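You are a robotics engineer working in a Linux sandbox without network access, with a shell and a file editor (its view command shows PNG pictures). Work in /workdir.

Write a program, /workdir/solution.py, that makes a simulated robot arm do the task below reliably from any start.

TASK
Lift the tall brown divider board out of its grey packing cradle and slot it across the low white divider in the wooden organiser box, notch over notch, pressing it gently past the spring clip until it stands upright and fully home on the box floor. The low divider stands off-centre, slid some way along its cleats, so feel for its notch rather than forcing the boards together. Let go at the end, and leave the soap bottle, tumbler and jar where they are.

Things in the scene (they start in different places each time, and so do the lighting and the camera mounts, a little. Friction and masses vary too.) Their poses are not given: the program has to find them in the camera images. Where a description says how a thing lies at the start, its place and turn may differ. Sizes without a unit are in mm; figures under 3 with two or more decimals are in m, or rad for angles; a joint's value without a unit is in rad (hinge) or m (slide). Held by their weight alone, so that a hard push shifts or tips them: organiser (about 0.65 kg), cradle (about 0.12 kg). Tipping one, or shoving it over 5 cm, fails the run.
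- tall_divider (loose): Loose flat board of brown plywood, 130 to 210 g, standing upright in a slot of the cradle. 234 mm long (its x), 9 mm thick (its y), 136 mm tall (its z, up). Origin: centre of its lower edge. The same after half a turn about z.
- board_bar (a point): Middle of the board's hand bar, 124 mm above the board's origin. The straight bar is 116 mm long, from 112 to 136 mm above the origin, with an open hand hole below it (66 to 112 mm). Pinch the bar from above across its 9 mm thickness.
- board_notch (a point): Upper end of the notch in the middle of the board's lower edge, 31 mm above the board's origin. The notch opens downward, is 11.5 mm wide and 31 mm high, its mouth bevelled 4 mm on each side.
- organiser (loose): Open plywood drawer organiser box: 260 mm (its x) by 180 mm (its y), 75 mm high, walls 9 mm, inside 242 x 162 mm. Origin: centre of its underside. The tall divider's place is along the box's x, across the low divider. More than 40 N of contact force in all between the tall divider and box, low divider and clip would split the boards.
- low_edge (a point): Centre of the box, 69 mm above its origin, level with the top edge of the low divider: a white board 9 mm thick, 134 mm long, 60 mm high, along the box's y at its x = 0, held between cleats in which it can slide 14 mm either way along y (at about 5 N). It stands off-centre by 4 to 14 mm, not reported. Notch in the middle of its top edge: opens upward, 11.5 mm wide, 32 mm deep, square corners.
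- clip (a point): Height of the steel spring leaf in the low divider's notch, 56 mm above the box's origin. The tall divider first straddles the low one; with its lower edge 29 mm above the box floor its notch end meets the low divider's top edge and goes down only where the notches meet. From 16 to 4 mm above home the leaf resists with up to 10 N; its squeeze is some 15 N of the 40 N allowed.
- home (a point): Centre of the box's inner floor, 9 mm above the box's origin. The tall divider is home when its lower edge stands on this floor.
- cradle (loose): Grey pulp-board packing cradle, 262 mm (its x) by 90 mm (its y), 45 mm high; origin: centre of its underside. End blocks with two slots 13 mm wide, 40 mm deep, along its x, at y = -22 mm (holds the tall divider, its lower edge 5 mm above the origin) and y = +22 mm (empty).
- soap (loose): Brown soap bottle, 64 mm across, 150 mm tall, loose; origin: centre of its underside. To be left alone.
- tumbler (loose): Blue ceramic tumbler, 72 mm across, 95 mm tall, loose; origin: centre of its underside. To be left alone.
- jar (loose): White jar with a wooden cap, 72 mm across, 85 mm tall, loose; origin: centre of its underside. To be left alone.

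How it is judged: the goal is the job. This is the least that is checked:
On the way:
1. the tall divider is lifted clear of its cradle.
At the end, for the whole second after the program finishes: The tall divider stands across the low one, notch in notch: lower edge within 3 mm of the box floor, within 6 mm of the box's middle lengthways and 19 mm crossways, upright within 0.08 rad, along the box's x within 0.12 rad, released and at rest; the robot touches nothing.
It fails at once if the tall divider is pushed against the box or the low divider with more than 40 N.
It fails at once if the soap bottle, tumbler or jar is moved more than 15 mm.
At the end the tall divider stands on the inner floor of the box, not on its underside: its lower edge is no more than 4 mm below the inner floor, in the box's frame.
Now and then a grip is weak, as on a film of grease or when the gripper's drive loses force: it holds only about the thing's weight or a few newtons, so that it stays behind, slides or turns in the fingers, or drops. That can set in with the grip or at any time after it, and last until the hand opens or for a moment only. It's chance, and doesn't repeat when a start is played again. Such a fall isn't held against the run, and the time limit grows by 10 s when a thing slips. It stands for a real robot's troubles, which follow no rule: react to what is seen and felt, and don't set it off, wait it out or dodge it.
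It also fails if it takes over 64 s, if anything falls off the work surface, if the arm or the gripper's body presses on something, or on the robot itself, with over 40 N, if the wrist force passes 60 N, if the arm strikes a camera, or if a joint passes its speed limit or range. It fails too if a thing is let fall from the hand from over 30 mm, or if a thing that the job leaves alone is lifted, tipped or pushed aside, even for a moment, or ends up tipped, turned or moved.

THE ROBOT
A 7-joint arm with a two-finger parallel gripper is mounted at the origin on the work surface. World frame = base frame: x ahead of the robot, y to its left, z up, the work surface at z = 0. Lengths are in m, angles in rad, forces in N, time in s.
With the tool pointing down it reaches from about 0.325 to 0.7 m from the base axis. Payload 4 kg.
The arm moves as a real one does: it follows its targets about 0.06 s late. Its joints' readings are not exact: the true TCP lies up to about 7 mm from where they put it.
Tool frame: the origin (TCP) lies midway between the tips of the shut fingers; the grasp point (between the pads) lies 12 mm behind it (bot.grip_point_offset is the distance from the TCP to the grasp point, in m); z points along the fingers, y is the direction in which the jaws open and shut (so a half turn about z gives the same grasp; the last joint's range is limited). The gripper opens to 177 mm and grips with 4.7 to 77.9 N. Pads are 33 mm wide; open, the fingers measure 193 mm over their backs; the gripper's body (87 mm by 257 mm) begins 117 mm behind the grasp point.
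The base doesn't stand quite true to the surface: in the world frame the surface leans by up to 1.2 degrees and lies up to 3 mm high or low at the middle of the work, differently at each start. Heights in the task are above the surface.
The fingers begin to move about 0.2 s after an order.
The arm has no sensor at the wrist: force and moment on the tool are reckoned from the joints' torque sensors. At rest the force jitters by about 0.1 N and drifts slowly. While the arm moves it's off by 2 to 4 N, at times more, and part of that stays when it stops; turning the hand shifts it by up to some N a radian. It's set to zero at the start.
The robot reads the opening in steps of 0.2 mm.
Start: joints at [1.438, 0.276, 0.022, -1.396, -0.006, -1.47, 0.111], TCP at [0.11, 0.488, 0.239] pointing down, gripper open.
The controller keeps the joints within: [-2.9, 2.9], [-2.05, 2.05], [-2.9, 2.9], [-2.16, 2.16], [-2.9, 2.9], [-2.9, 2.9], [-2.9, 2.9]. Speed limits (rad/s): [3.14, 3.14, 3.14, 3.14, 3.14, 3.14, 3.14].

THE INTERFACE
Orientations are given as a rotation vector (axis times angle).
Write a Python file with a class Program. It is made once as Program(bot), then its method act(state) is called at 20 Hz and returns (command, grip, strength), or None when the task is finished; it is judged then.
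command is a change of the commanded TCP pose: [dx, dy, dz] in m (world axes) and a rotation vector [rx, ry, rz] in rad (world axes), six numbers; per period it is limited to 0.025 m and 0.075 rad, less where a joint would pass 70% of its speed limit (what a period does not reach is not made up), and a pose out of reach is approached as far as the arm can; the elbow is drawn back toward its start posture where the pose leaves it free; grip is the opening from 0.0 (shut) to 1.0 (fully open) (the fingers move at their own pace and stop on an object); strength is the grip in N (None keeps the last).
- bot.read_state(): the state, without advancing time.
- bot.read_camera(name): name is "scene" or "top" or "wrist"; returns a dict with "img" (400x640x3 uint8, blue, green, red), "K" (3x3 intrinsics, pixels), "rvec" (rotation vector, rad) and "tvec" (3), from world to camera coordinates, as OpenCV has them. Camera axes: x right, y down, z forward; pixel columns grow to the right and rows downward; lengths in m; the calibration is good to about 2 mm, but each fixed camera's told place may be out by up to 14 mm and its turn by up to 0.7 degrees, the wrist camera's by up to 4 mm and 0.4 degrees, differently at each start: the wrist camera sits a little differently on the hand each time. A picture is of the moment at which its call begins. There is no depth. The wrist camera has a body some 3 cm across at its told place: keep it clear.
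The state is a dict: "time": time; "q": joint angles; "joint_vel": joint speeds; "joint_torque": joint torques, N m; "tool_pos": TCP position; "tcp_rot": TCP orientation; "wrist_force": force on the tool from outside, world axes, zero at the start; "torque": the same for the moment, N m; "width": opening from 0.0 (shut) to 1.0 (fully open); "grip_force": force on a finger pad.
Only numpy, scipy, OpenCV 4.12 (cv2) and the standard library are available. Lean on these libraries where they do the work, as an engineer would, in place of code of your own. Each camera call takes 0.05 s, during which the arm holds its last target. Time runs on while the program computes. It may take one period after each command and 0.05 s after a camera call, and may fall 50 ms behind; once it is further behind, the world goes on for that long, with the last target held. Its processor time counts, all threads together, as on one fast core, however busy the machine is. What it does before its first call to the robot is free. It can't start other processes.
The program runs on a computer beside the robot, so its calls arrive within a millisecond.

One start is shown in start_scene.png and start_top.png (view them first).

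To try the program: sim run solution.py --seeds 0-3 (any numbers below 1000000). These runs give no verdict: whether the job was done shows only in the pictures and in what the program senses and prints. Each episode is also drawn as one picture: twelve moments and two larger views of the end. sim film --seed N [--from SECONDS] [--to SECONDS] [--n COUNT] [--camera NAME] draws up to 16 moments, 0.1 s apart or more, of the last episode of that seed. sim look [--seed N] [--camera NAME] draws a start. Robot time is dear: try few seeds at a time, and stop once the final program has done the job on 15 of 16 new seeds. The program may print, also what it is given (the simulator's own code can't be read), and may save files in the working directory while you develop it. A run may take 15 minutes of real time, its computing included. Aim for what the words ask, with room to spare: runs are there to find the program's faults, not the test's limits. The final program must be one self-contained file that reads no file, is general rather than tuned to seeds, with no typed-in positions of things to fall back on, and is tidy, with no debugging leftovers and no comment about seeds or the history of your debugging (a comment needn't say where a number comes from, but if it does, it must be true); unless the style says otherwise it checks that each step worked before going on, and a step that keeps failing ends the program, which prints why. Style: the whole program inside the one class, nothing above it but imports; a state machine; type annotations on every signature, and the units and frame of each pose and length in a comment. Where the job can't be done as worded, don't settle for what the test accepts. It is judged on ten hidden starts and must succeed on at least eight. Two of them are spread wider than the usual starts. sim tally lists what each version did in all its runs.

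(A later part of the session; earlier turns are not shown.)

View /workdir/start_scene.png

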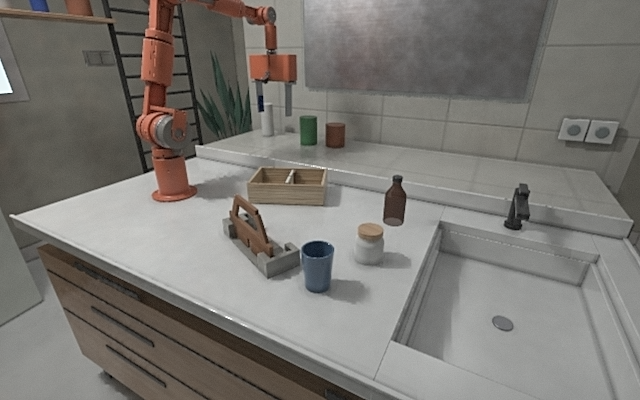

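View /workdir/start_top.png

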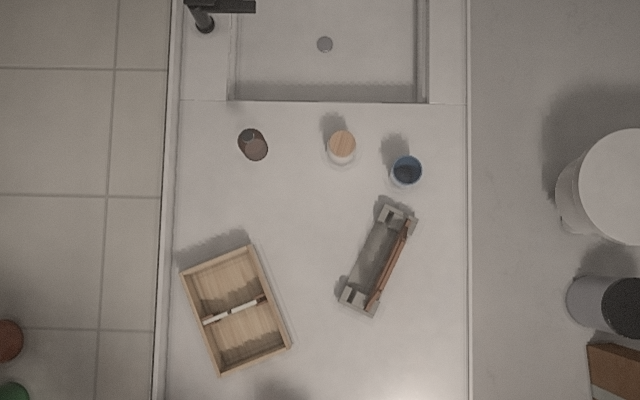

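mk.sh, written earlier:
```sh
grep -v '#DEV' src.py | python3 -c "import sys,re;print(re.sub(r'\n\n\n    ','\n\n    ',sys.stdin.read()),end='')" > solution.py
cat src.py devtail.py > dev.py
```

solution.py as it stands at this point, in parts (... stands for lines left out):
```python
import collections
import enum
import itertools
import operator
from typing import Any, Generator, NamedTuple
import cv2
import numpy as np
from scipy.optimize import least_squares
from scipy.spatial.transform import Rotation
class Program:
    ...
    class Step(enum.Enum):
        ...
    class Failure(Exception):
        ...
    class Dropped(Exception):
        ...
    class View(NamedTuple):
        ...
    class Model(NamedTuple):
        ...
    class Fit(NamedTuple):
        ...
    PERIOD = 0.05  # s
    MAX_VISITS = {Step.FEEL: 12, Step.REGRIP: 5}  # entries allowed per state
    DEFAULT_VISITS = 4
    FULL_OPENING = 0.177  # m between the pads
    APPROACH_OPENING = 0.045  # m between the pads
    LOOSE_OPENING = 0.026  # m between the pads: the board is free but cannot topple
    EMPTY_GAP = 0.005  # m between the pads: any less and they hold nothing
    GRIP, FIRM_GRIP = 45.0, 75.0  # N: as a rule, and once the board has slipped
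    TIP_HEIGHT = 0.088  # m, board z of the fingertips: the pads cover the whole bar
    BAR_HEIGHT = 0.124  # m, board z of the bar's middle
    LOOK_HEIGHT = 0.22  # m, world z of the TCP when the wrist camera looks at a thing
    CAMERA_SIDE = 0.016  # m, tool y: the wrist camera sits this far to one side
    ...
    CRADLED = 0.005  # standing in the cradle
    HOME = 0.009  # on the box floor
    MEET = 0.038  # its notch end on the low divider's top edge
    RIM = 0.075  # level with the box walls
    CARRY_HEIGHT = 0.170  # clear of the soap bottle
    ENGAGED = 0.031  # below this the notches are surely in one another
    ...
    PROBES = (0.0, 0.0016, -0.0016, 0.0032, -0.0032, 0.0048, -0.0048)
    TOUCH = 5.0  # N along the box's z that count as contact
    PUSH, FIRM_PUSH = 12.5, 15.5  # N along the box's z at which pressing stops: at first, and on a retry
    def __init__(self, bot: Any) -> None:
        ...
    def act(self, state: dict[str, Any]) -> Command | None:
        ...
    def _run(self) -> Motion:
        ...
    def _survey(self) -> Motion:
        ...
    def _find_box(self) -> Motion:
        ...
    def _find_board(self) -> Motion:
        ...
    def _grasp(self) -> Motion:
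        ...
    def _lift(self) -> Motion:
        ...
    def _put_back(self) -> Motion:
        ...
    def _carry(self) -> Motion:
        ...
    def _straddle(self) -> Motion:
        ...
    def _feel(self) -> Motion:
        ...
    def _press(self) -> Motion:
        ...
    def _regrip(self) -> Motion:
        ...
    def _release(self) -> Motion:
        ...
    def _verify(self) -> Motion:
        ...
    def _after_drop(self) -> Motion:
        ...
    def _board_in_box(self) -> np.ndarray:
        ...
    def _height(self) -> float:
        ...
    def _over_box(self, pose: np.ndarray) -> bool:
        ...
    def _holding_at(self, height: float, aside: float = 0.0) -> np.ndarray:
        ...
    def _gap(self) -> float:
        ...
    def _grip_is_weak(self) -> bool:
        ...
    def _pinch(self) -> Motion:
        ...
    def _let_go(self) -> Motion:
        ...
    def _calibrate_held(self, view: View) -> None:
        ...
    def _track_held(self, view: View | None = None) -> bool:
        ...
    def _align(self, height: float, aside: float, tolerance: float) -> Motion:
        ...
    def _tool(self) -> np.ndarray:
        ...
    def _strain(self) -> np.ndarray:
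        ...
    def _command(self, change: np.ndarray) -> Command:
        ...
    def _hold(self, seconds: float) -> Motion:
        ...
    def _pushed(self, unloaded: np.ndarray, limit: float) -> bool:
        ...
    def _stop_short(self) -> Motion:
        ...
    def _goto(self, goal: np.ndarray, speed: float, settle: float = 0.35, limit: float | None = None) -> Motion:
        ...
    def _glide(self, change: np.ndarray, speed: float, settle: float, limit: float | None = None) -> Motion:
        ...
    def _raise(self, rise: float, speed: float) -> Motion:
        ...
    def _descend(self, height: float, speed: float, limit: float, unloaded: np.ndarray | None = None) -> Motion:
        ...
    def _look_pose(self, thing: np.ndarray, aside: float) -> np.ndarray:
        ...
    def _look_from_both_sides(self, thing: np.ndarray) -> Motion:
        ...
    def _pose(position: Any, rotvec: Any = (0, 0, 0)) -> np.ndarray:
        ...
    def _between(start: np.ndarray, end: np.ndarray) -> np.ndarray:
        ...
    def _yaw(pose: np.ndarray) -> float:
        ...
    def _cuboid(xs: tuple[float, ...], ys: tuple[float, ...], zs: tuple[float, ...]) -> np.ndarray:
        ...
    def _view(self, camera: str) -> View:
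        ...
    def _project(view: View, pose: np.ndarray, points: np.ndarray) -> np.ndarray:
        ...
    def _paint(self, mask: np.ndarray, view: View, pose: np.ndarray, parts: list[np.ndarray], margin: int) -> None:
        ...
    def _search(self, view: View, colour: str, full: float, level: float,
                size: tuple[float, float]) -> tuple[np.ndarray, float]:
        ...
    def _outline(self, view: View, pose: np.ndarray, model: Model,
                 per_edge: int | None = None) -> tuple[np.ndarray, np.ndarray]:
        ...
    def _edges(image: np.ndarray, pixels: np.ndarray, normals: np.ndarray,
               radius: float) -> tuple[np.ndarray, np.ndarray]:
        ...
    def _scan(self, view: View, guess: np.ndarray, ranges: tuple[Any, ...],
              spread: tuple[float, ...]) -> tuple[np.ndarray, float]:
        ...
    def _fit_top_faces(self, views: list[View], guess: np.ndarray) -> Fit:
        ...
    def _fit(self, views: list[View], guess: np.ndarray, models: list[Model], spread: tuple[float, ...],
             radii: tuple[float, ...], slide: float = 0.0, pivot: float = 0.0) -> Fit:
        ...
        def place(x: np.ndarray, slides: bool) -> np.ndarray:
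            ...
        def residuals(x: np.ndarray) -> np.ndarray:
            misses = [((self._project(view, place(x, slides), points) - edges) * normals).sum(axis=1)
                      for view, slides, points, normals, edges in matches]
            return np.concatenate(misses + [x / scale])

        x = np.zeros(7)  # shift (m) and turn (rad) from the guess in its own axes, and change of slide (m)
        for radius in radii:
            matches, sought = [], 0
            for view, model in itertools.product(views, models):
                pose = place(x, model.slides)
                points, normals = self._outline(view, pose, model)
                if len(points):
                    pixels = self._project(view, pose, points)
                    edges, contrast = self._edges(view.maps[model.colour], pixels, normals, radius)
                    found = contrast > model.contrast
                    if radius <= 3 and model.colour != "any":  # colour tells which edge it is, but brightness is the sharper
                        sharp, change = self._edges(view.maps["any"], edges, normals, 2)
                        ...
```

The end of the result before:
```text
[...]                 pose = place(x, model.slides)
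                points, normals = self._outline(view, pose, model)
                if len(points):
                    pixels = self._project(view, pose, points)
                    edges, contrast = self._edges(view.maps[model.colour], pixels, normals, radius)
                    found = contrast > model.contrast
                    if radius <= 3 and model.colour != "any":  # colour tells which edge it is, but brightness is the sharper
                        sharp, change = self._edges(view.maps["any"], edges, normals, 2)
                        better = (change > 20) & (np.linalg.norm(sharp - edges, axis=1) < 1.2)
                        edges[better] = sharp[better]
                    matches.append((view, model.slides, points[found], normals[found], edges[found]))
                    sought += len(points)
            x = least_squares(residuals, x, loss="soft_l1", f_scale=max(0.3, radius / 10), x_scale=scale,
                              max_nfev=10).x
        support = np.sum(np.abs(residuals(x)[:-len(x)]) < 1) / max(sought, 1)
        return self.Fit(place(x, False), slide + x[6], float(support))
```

```bash
cd /workdir; python3 - <<'E'
s=open('src.py').read()
s=s.replace('''if radius <= 3 and model.colour != "any":  # colour tells which edge it is, but brightness is the sharper
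''','''# Colour tells which edge it is, but brightness places it more sharply.
                    if radius <= 3 and model.colour != "any":
''')
open('src.py','w').write(s)
E
sh mk.sh; sed -n 288,495p solution.py; sim run solution.py --seeds 1000-1007 | grep -v -e printed
```

```text
        if np.abs(local[:2, 2]).max() > 0.02:  # rad: stand it upright first
            yield from self._goto(self._holding_at(local[2, 3]), 0.03, limit=self.TOUCH)
        unloaded = np.mean(self.forces, axis=0)  # N, world axes
        blocked = yield from self._descend(self.HOME + 0.006, 0.012, self.push, unloaded)
        if not blocked:
            blocked = yield from self._descend(self.HOME - 0.007, 0.005, self.push, unloaded)
        self._track_held()
        if blocked and self._height() < self.HOME + 0.010:
            return self.Step.RELEASE
        if blocked:
            self.push = self.FIRM_PUSH
        return self.Step.REGRIP

    def _regrip(self) -> Motion:
        """With the board resting on the low divider, loosen the fingers and pinch it afresh."""
        print("The board does not follow the fingers: pinching it afresh.")
        if self._height() > self.MEET + 0.004:
            yield from self._descend(self.MEET, 0.012, self.TOUCH)
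        self.board = self._tool() @ self.held
        self.opening = self.LOOSE_OPENING
        yield from self._hold(0.5)
        yield from self._raise(self.TIP_HEIGHT - self.held[2, 3], 0.05)
        if not (yield from self._pinch()):
            raise self.Dropped
        self._track_held()
        return self.Step.FEEL

    def _release(self) -> Motion:
        """Let go of the board, which now stands in the notch."""
        self.board = self._tool() @ self.held
        yield from self._let_go()
        return self.Step.VERIFY

    def _verify(self) -> Motion:
        """Measure the free-standing board against the box; go back for it unless it is home."""
        views = yield from self._look_from_both_sides(self.box)
        spread = (0.005, 0.005, 0.005, 0.001, 0.001, 0.02)  # m and rad, box axes
        self.box = self._fit(views, self.box, [self.box_model], spread, (16, 6, 3), pivot=self.RIM).pose
        # Poses (board in world) to start from: as it was left, by its colour, and home.
        spread = (0.005, 0.005, 0.01, 0.05, 0.02, 0.02)  # m and rad, board axes
        guesses = (self.board, self._fit(views, self.board, [self.board_model], spread, (12, 6, 3)).pose,
                   self.box @ self._pose((0, self.slide, self.HOME)))
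        fit = max((self._fit_top_faces(views, guess) for guess in guesses), key=operator.attrgetter("support"))
        local = np.linalg.inv(self.box) @ fit.pose  # pose: board in box
        if fit.support < 0.55:
            print("The board was not seen standing in the box.")
            return self.Step.VERIFY
        self.board = fit.pose
        x, y, gap = local[:3, 3] - (0, 0, self.HOME)  # m, box axes, from the middle of the floor
        lean, turn = np.arccos(local[2, 2]), abs(self._yaw(local))  # rad, against the box's z and x
        print(f"The board stands {1000 * gap:.1f} mm above the floor, {1000 * x:.1f} mm along and "
              f"{1000 * y:.1f} mm across, leaning {lean:.3f} rad and turned {turn:.3f} rad.")
        if gap < 0.0022 and abs(x) < 0.005 and abs(y) < 0.018 and lean < 0.06 and turn < 0.09:
            return self.Step.DONE
        self.push = self.FIRM_PUSH
        return self.Step.GRASP

    def _after_drop(self) -> Motion:
        """Back away from a board that has left the fingers, and look for it where it may still stand."""
        print("The board has left the fingers.")
        over_box = self._over_box(self._tool())
        if over_box:
            self.board = self.box @ self._pose((0, self.slide, self.MEET - 0.013))  # if it fell onto the clip
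        yield from self._let_go()
        return self.Step.VERIFY if over_box else self.Step.FIND_BOARD

    # ---------------------------------------------------------------- the board in the hand

    def _board_in_box(self) -> np.ndarray:
        """Pose: the held board in the box."""
        return np.linalg.inv(self.box) @ self._tool() @ self.held

    def _height(self) -> float:
        """Height (m, box frame) of the held board."""
        return float(self._board_in_box()[2, 3])

    def _over_box(self, pose: np.ndarray) -> bool:
        """Whether a pose (in world) lies over the inside of the box."""
        return bool(np.all(np.abs((np.linalg.inv(self.box) @ pose)[:2, 3]) < (0.121, 0.081)))  # m, box x and y

    def _holding_at(self, height: float, aside: float = 0.0) -> np.ndarray:
        """Pose (tool in world) that holds the board at a height, `aside` (m, box y) of the notch."""
        return self.box @ self._pose((0, self.slide + aside, height)) @ np.linalg.inv(self.held)

    def _gap(self) -> float:
        """Distance between the pads, m."""
        return self.state["width"] * self.FULL_OPENING

    def _grip_is_weak(self) -> bool:
        """Whether the pads press with clearly less than the usual force."""
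        return self.state["grip_force"] < 0.8 * self.GRIP

    def _pinch(self) -> Motion:
        """Shut the fingers on the board that stands at self.board; return whether they have it."""
        self.opening = 0.0
        yield from self._hold(0.7)
        shift = np.linalg.inv(self._tool() @ self.held) @ self.board  # pose: board in its former hold
        pitch = np.arctan2(shift[0, 2], shift[2, 2])  # rad, about the board's y; the pads fix y, roll and yaw
        self.held = self.held @ self._pose((shift[0, 3], 0, shift[2, 3]), (0, pitch, 0))
        return self.EMPTY_GAP < self._gap() < 0.012  # m: one board's thickness

    def _let_go(self) -> Motion:
        """Open the fingers and draw them up clear of the board."""
        self.opening = self.APPROACH_OPENING
        yield from self._hold(0.55)
        yield from self._raise(max(0.0, self.LOOK_HEIGHT - 0.03 - self._tool()[2, 3]), 0.2)

    def _calibrate_held(self, view: View) -> None:
        """Measure the board's y, roll and yaw in the hand against a plain background.

        The pads fix these three, so what is measured is the camera's mounting error.
        """
        # Ranges and spreads: m and rad, board axes.
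        ranges = (np.linspace(-0.003, 0.003, 13), np.linspace(-0.006, 0.006, 31), 0, np.linspace(-0.01, 0.01, 5), 0, 0)
        pose, _ = self._scan(view, view.tool @ self.held, ranges, (0.003, 0.004, 1, 0.006, 1, 1))
        fit = self._fit([view], pose, self.held_faces, (0.002, 0.002, 0.001, 0.003, 0.002, 0.003), (2, 2),
                        pivot=self.BAR_HEIGHT)
        self.held = np.linalg.inv(view.tool) @ fit.pose

    def _track_held(self, view: View | None = None) -> bool:
        """See whether the board has slid or turned between the pads; if so, follow it and grip harder."""
        view = view or self._view("wrist")
        if self._gap() < self.EMPTY_GAP:
            raise self.Dropped
        before = view.tool @ self.held  # pose: board in world, if it has not slipped
        # Ranges and spreads: m and rad, board axes.
        spread = (0.002, 1, 0.01, 1, 0.03, 1)
        still = (np.linspace(-0.0005, 0.0005, 3), np.linspace(-0.0003, 0.0003, 3), np.linspace(-0.0015, 0.0015, 3),
                 0, np.linspace(-0.005, 0.005, 3), 0)
        moved = (np.linspace(-0.003, 0.003, 9), 0, np.linspace(-0.044, 0.044, 45), 0, np.linspace(-0.3, 0.3, 61), 0)
        _, still_score = self._scan(view, before, still, spread)
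        pose, moved_score = self._scan(view, before, moved, spread)
        fit = self._fit([view], pose, self.held_faces, (0.001, 1e-5, 0.002, 1e-5, 0.005, 1e-5), (2, 2),
                        pivot=self.BAR_HEIGHT)
        shift = self._between(np.eye(4), np.linalg.inv(before) @ fit.pose)  # m and rad, board axes
        # Sliding along the line of sight changes the picture least, so it needs the least evidence.
        if moved_score < still_score + (0.005 if abs(shift[2]) > 0.0045 else 0.05):
            return False
        self.held = np.linalg.inv(view.tool) @ fit.pose
        self.strength = self.FIRM_GRIP
        return True

    def _align(self, height: float, aside: float, tolerance: float) -> Motion:
        """Servo the board over the notch (arguments as for _holding_at; tolerance in m, box y).

        Board and box are seen in the same picture, so the errors of arm and camera mount cancel.
        """
        for _ in range(3):
            view = self._view("wrist")
            self._track_held(view)
            self._paint(view.hidden, view, view.tool @ self.held, self.board_model.parts, 3)
            spread = (0.005, 0.005, 0.002, 0.001, 0.001, 0.02)  # m and rad, box axes
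            fit = self._fit([view], self.box, [self.box_model, self.low_model], spread, (6, 3), self.slide, self.RIM)
            if fit.support > 0.6:
                self.box, self.slide = fit.pose, fit.slide
            local = self._board_in_box()  # pose: board in box
            error = local[:3, 3] - (0, self.slide + aside, height)  # m, box axes
            if self._height() < self.ENGAGED:
                return
            if abs(error[0]) < 0.0012 and abs(error[1]) < tolerance and error[2] > -0.002 and abs(local[0, 2]) < 0.015:
                return
            if error[2] < -0.003:  # off whatever it touches before it moves sideways
                yield from self._raise(-error[2], 0.04)
            if (yield from self._goto(self._holding_at(height, aside), 0.03, 0.45, limit=self.TOUCH + 2)):
                return

    # ---------------------------------------------------------------- arm motion

    def _tool(self) -> np.ndarray:
        """Pose: tool in world, by the joints' readings."""
        return self._pose(self.state["tool_pos"], self.state["tcp_rot"])

    def _strain(self) -> np.ndarray:
        """How far (m and rad, world axes) the tool is from where its target would bring it to rest."""
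        return self._between(self.target, self._tool()) - self.bias

    def _command(self, change: np.ndarray) -> Command:
        """Command a change (m and rad, world axes) of the target pose, and keep track of that pose."""
        self.target[:3, 3] += change[:3]
        self.target[:3, :3] = Rotation.from_rotvec(change[3:]).as_matrix() @ self.target[:3, :3]
        return change, self.opening / self.FULL_OPENING, self.strength

    def _hold(self, seconds: float) -> Motion:
        """Keep the target where it is."""
        for _ in range(round(seconds / self.PERIOD)):
            yield self._command(np.zeros(6))

    def _pushed(self, unloaded: np.ndarray, limit: float) -> bool:
        """Whether the force along the box's z is over `limit` more than `unloaded` (N, world axes)."""
        return bool((self.forces[-1] - unloaded) @ self.box[:3, 2] > limit)

    def _stop_short(self) -> Motion:
        """Take back the part of a downward move that the lagging arm has yet to make."""
        yield self._command(np.array([0, 0, max(self._strain()[2], 0.0), 0, 0, 0]))

    def _goto(self, goal: np.ndarray, speed: float, settle: float = 0.35, limit: float | None = None) -> Motion:
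        """Glide to a pose (tool in world, by the joints' readings)."""
        return (yield from self._glide(self._between(self.target, goal) - self.bias, speed, settle, limit))

    def _glide(self, change: np.ndarray, speed: float, settle: float, limit: float | None = None) -> Motion:
        """Make a change (m and rad, world axes) smoothly at about `speed` (m/s), then rest for `settle` (s).

        The path curves round the base, so that it stays within reach. With a `limit` (N) the move
        ends at an upward push of that size; returns whether it did.
        """
        start = complex(*self.target[:2, 3])  # m, world x + iy
        swing = np.log((start + complex(*change[:2])) / start)
        length = np.hypot(abs(start * swing) * np.exp(swing.real / 2), change[2])  # m
seed 1000: ran (24.9 s, 0.65 s of it while the program computed)
  peaks (forces smoothed over 0.04 s; joint_speed as a share of its limit): {'wrist_N': 12.34, 'joint_speed': 0.23}
    The board stands -0.7 mm above the floor, 1.0 mm along and 12.4 mm across, leaning 0.007 rad and turned 0.004 rad.
    The tall divider is home.
seed 1001: ran (30.02 s, 1.02 s of it while the program computed)
  peaks (forces smoothed over 0.04 s; joint_speed as a share of its limit): {'wrist_N': 9.98, 'joint_speed': 0.25}
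    The board does not follow the fingers: pinching it afresh.
    The board stands 1.3 mm above the floor, 0.8 mm along and 5.2 mm across, leaning 0.013 rad and turned 0.003 rad.
    The tall divider is home.
seed 1002: ran (25.64 s, 0.79 s of it while the program computed)
  peaks (forces smoothed over 0.04 s; joint_speed as a share of its limit): {'wrist_N': 12.03, 'joint_speed': 0.32}
    The board stands -0.7 mm above the floor, -0.3 mm along and 12.3 mm across, leaning 0.012 rad and turned 0.001 rad.
    The tall divider is home.
seed 1003: ran (25.45 s, 0.8 s of it while the program computed)
  peaks (forces smoothed over 0.04 s; joint_speed as a share of its limit): {'wrist_N': 15.03, 'joint_speed': 0.21}
    The board stands 0.3 mm above the floor, -0.0 mm along and 11.0 mm across, leaning 0.013 rad and turned 0.001 rad.
    The tall divider is home.
seed 1004: ran (25.82 s, 0.88 s of it while the program computed)
  peaks (forces smoothed over 0.04 s; joint_speed as a share of its limit): {'wrist_N': 12.1, 'joint_speed': 0.32}
    The board stands 0.4 mm above the floor, -0.6 mm along and 7.3 mm across, leaning 0.005 rad and turned 0.003 rad.
    The tall divider is home.
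seed 1005: ran (25.46 s, 0.86 s of it while the program computed)
  peaks (forces smoothed over 0.04 s; joint_speed as a share of its limit): {'wrist_N': 15.32, 'joint_speed': 0.25}
    The board stands -0.2 mm above the floor, 0.1 mm along and 7.5 mm across, leaning 0.006 rad and turned 0.003 rad.
    The tall divider is home.
seed 1006: ran (26.44 s, 0.79 s of it while the program computed)
  peaks (forces smoothed over 0.04 s; joint_speed as a share of its limit): {'wrist_N': 13.51, 'joint_speed': 0.23}
    The board stands 0.3 mm above the floor, -0.0 mm along and 6.8 mm across, leaning 0.011 rad and turned 0.001 rad.
    The tall divider is home.
seed 1007: ran (25.06 s, 0.81 s of it while the program computed)
  peaks (forces smoothed over 0.04 s; joint_speed as a share of its limit): {'wrist_N': 12.54, 'joint_speed': 0.24}
    The board stands 0.6 mm above the floor, 1.5 mm along and 8.1 mm across, leaning 0.008 rad and turned 0.002 rad.
    The tall divider is home.
seed 1000 drawn, picture: /workdir/pics/film_65_1000.png
seed 1001 drawn, picture: /workdir/pics/film_65_1001.png
seed 1002 drawn, picture: /workdir/pics/film_65_1002.png
seed 1003 drawn, picture: /workdir/pics/film_65_1003.png
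seed 1004 drawn, picture: /workdir/pics/film_65_1004.png
seed 1005 drawn, picture: /workdir/pics/film_65_1005.png
seed 1006 drawn, picture: /workdir/pics/film_65_1006.png
seed 1007 drawn, picture: /workdir/pics/film_65_1007.png
8 run
```

```bash
cd /workdir; sim run solution.py --seeds 1008-1015 | grep -v -e printed -e drawn; python3 -c "
import cv2,glob,numpy as np
I=[cv2.resize(cv2.imread(glob.glob(f'pics/film_*_{s}.png')[0])[675:],None,fx=.55,fy=.55,interpolation=cv2.INTER_AREA) for s in range(1000,1016)]
I+=[I[0]*0]*2
cv2.imwrite('m.png',np.vstack([np.hstack(I[i:i+3]) for i in range(0,18,3)]))"
```

View /workdir/m.png

View /workdir/pics/film_65_1001.png

```text
seed 1008: ran (25.96 s, 0.76 s of it while the program computed)
  peaks (forces smoothed over 0.04 s; joint_speed as a share of its limit): {'wrist_N': 15.23, 'joint_speed': 0.46}
    The board stands 1.1 mm above the floor, 0.1 mm along and 10.6 mm across, leaning 0.005 rad and turned 0.000 rad.
    The tall divider is home.
seed 1009: ran (27.82 s, 0.72 s of it while the program computed)
  peaks (forces smoothed over 0.04 s; joint_speed as a share of its limit): {'wrist_N': 10.42, 'joint_speed': 0.29}
    The board stands 0.2 mm above the floor, -0.6 mm along and 5.2 mm across, leaning 0.013 rad and turned 0.004 rad.
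    The tall divider is home.
seed 1010: ran (24.83 s, 0.83 s of it while the program computed)
  peaks (forces smoothed over 0.04 s; joint_speed as a share of its limit): {'wrist_N': 11.27, 'joint_speed': 0.37}
    The board stands 0.5 mm above the floor, -0.5 mm along and 12.7 mm across, leaning 0.001 rad and turned 0.001 rad.
    The tall divider is home.
seed 1011: ran (25.7 s, 0.75 s of it while the program computed)
  peaks (forces smoothed over 0.04 s; joint_speed as a share of its limit): {'wrist_N': 13.01, 'joint_speed': 0.24}
    The board stands -0.6 mm above the floor, -0.0 mm along and 9.4 mm across, leaning 0.005 rad and turned 0.001 rad.
    The tall divider is home.
seed 1012: ran (24.72 s, 0.82 s of it while the program computed)
  peaks (forces smoothed over 0.04 s; joint_speed as a share of its limit): {'wrist_N': 12.31, 'joint_speed': 0.26}
    The board stands -0.7 mm above the floor, 1.7 mm along and 9.5 mm across, leaning 0.010 rad and turned 0.003 rad.
    The tall divider is home.
seed 1013: ran (43.51 s, 1.01 s of it while the program computed)
  peaks (forces smoothed over 0.04 s; joint_speed as a share of its limit): {'wrist_N': 16.3, 'joint_speed': 0.31}
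    The grip is poor: standing the board in the cradle again.
    The grip is poor: standing the board in the cradle again.
    The board stands -0.2 mm above the floor, 0.5 mm along and 9.8 mm across, leaning 0.012 rad and turned 0.001 rad.
    The tall divider is home.
seed 1014: ran (25.94 s, 0.84 s of it while the program computed)
  peaks (forces smoothed over 0.04 s; joint_speed as a share of its limit): {'wrist_N': 13.69, 'joint_speed': 0.41}
    The board stands 0.4 mm above the floor, -0.4 mm along and 8.3 mm across, leaning 0.003 rad and turned 0.002 rad.
    The tall divider is home.
seed 1015: ran (24.3 s, 0.8 s of it while the program computed)
  peaks (forces smoothed over 0.04 s; joint_speed as a share of its limit): {'wrist_N': 13.11, 'joint_speed': 0.21}
    The board stands 0.6 mm above the floor, 0.5 mm along and 9.6 mm across, leaning 0.009 rad and turned 0.005 rad.
    The tall divider is home.
8 run
```

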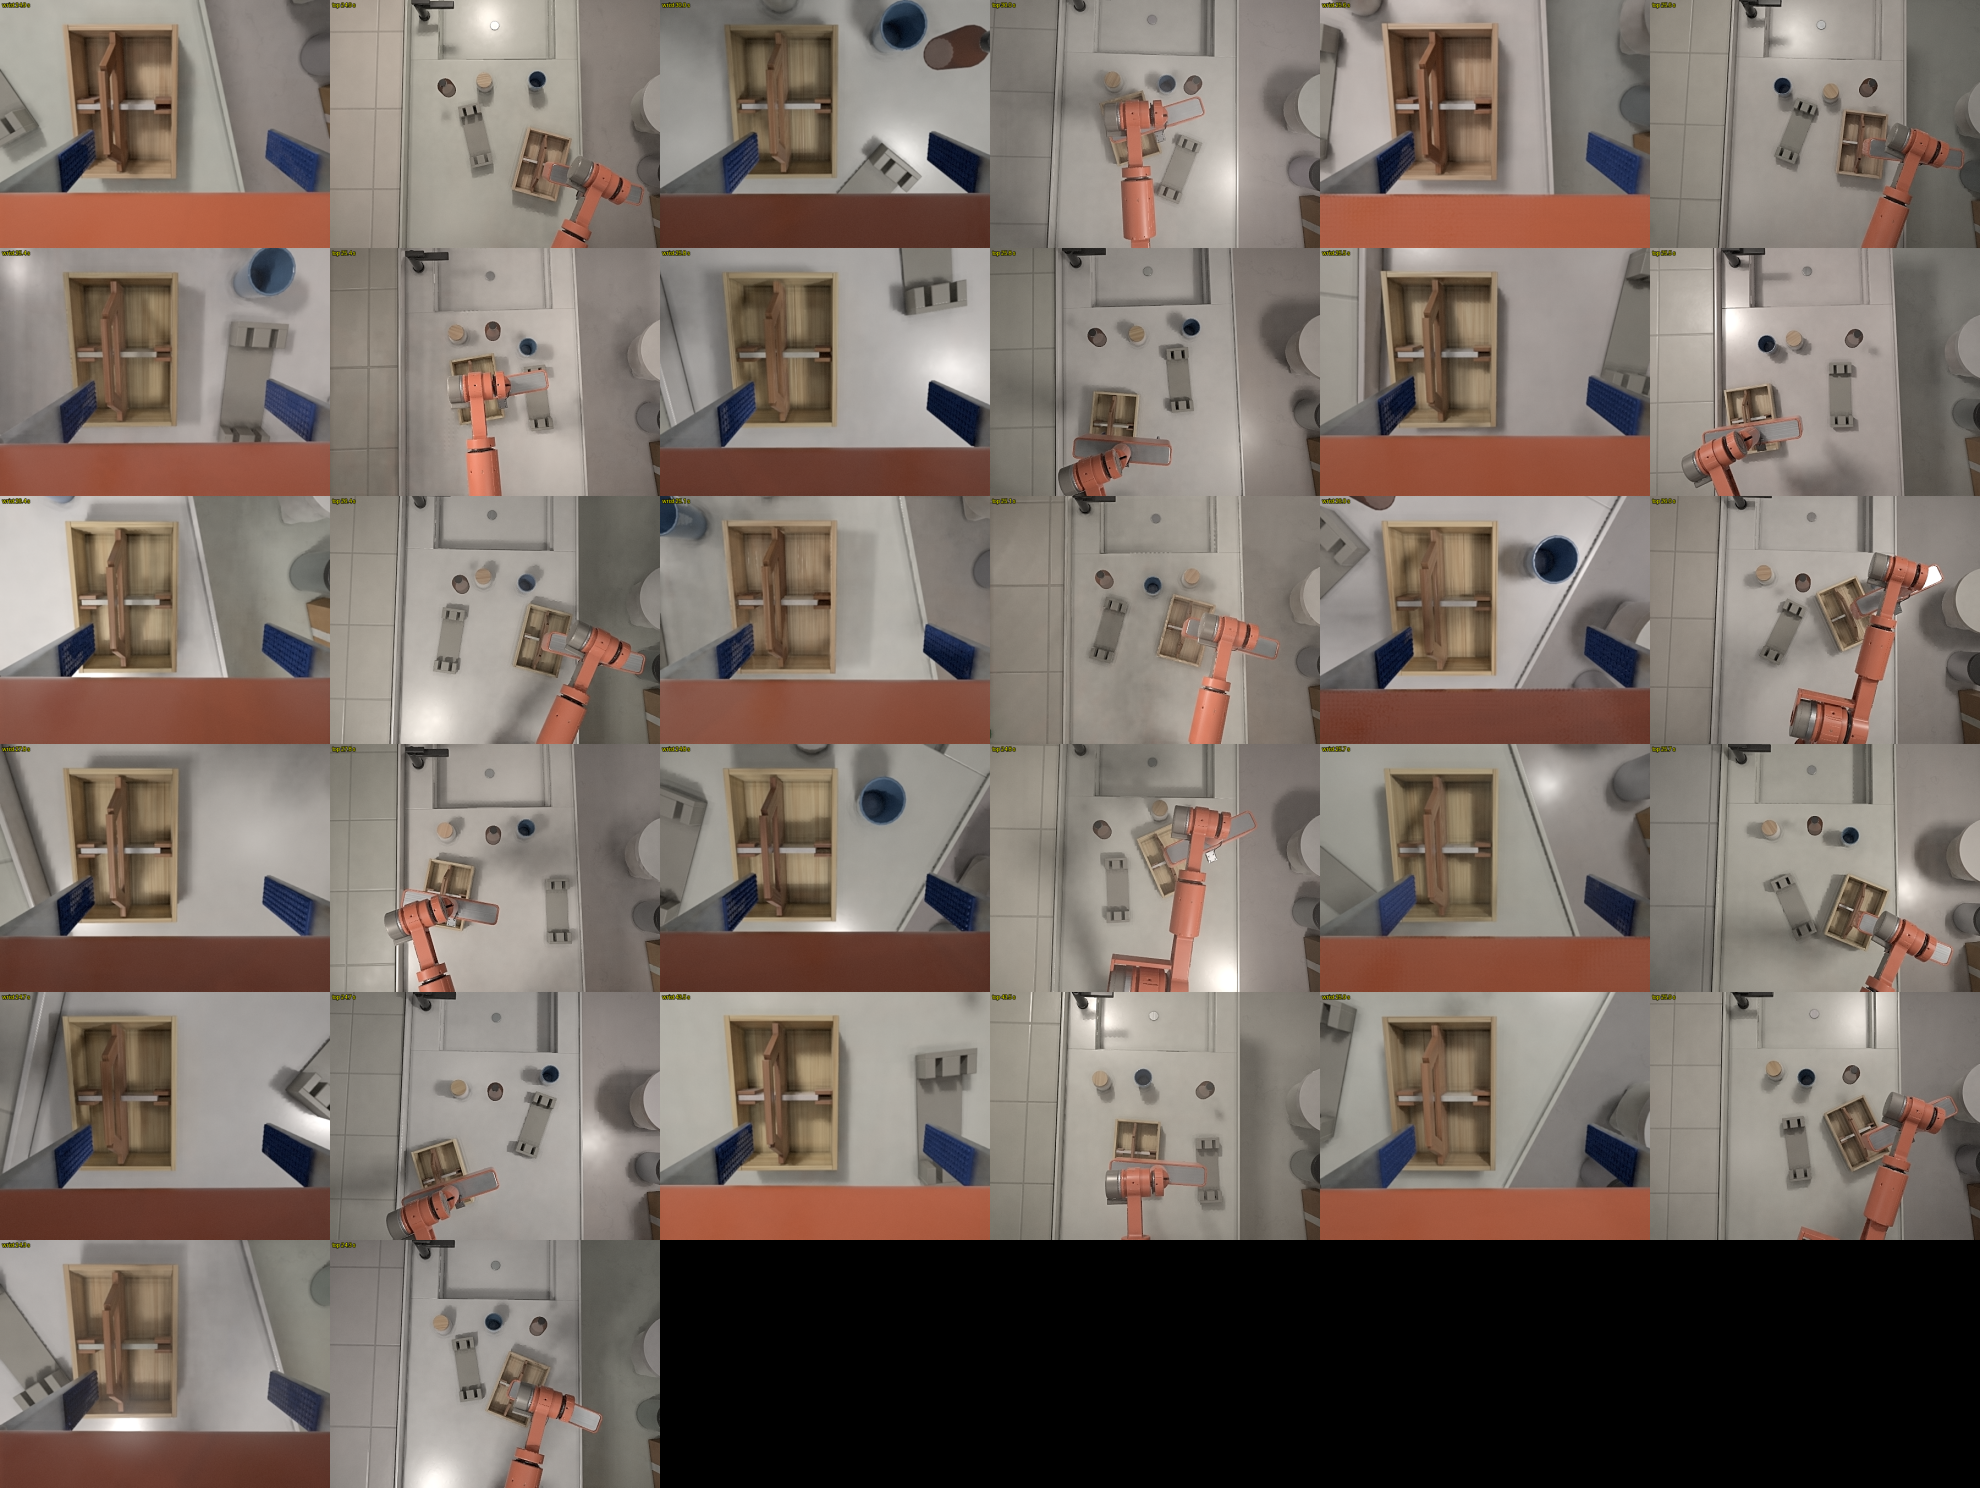

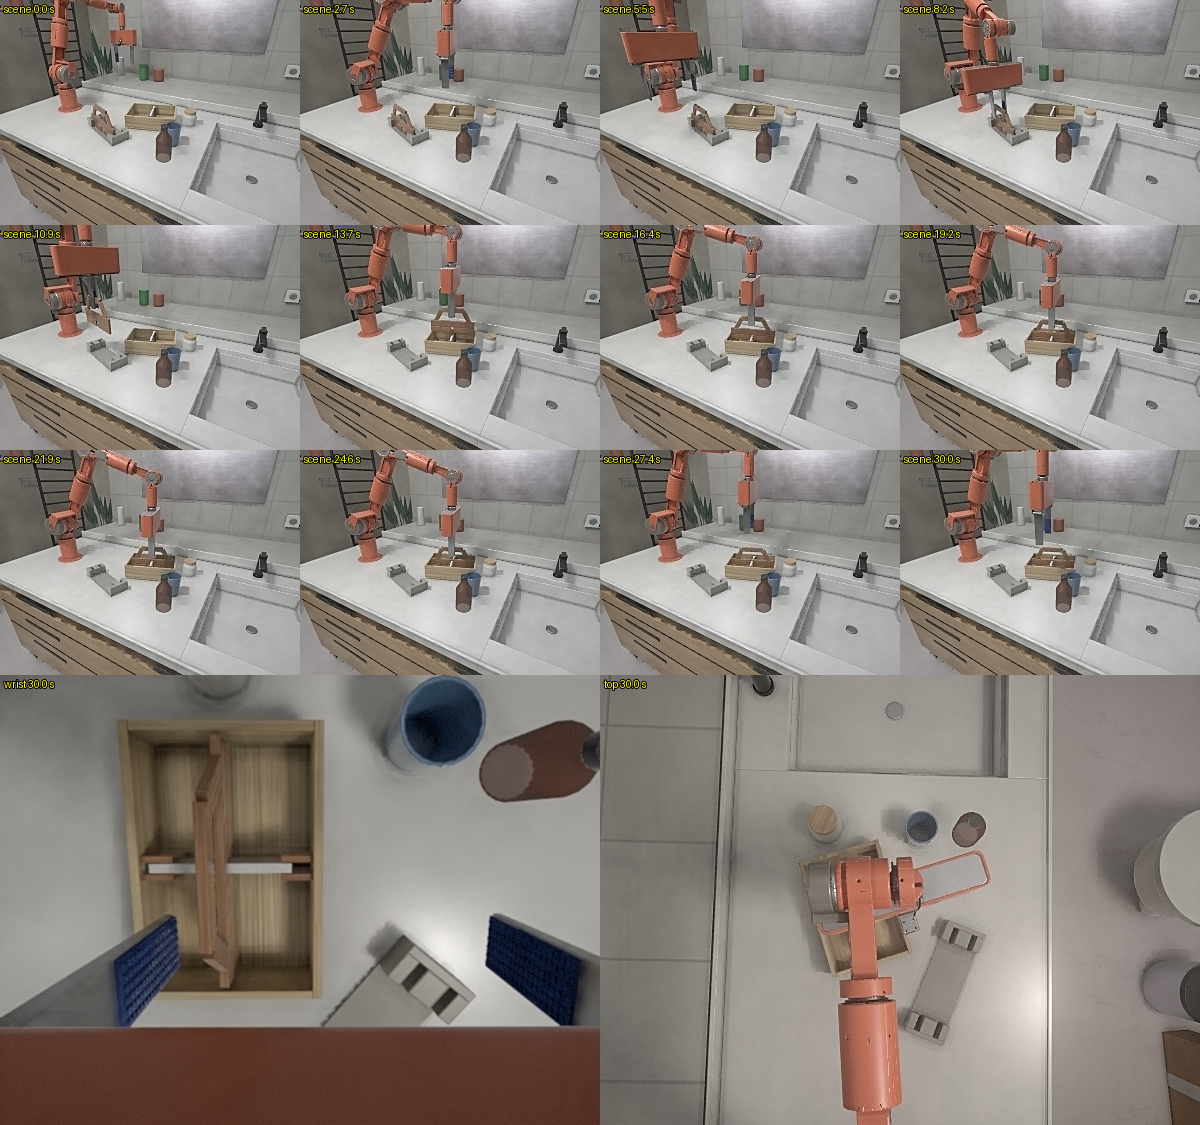

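```bash
cd /workdir; sim film --seed 1013 --from 8.5 --to 23.5 --n 16 --camera wrist; sim tally | tail -40; grep -c DEV solution.py
```

```text
picture: /workdir/pics/part_1_1013.png
versions 1-7: 41 runs
version 8, inj_slide.py: 1 runs, on seeds 30; peak wrist force 12 N, highest fall 0 mm, largest shift of a thing to be left alone 0 mm
version 9, inj_aside.py: 1 runs, on seeds 31; peak wrist force 15 N, highest fall 0 mm, largest shift of a thing to be left alone 0 mm
version 10, inj_asideweak.py: 1 runs, on seeds 32; peak wrist force 10 N, highest fall 0 mm, largest shift of a thing to be left alone 0 mm
version 11, inj_dropbox.py: 1 runs, on seeds 33; peak wrist force 4 N, highest fall 50 mm, largest shift of a thing to be left alone 0 mm
version 12, inj_stay.py: 1 runs, on seeds 34; peak wrist force 11 N, highest fall 0 mm, largest shift of a thing to be left alone 0 mm
version 13, inj_top.py: 1 runs, on seeds 35; peak wrist force 16 N, highest fall 0 mm, largest shift of a thing to be left alone 0 mm
version 14, inj_onclip.py: 1 runs, on seeds 36; peak wrist force 14 N, highest fall 0 mm, largest shift of a thing to be left alone 0 mm
version 15, inj_aside.py: 1 runs, on seeds 31; peak wrist force 13 N, highest fall 0 mm, largest shift of a thing to be left alone 0 mm
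version 16, inj_asideweak.py: 1 runs, on seeds 37; peak wrist force 14 N, highest fall 0 mm, largest shift of a thing to be left alone 0 mm
version 17, inj_onclip.py: 1 runs, on seeds 38; peak wrist force 17 N, highest fall 0 mm, largest shift of a thing to be left alone 0 mm
version 18, dev.py: 6 runs, on seeds 40-45; peak wrist force 13 N, highest fall 0 mm, largest shift of a thing to be left alone 0 mm
version 19, solution.py as it stands: 16 runs, on seeds 1000-1015; peak wrist force 16 N, highest fall 0 mm, largest shift of a thing to be left alone 0 mm
0
```

View /workdir/pics/part_1_1013.png

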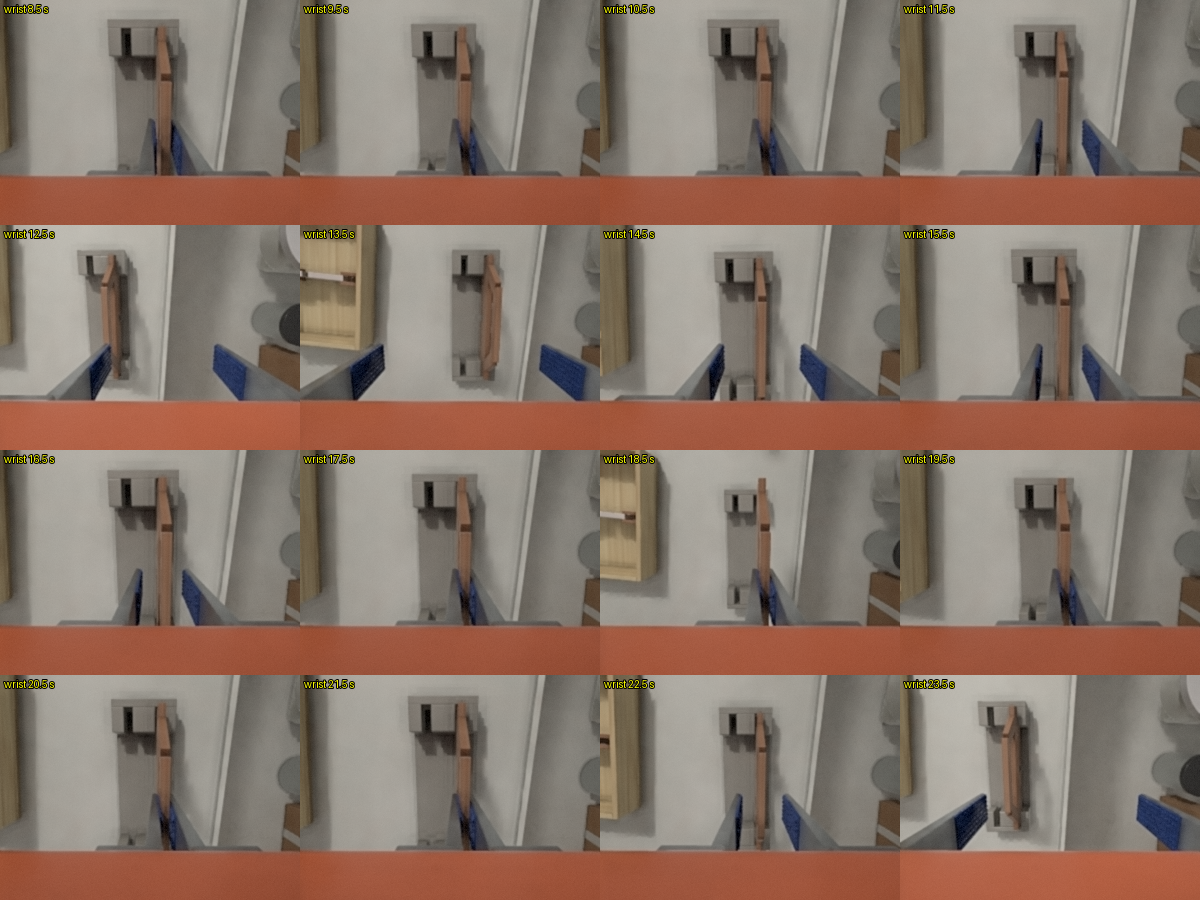

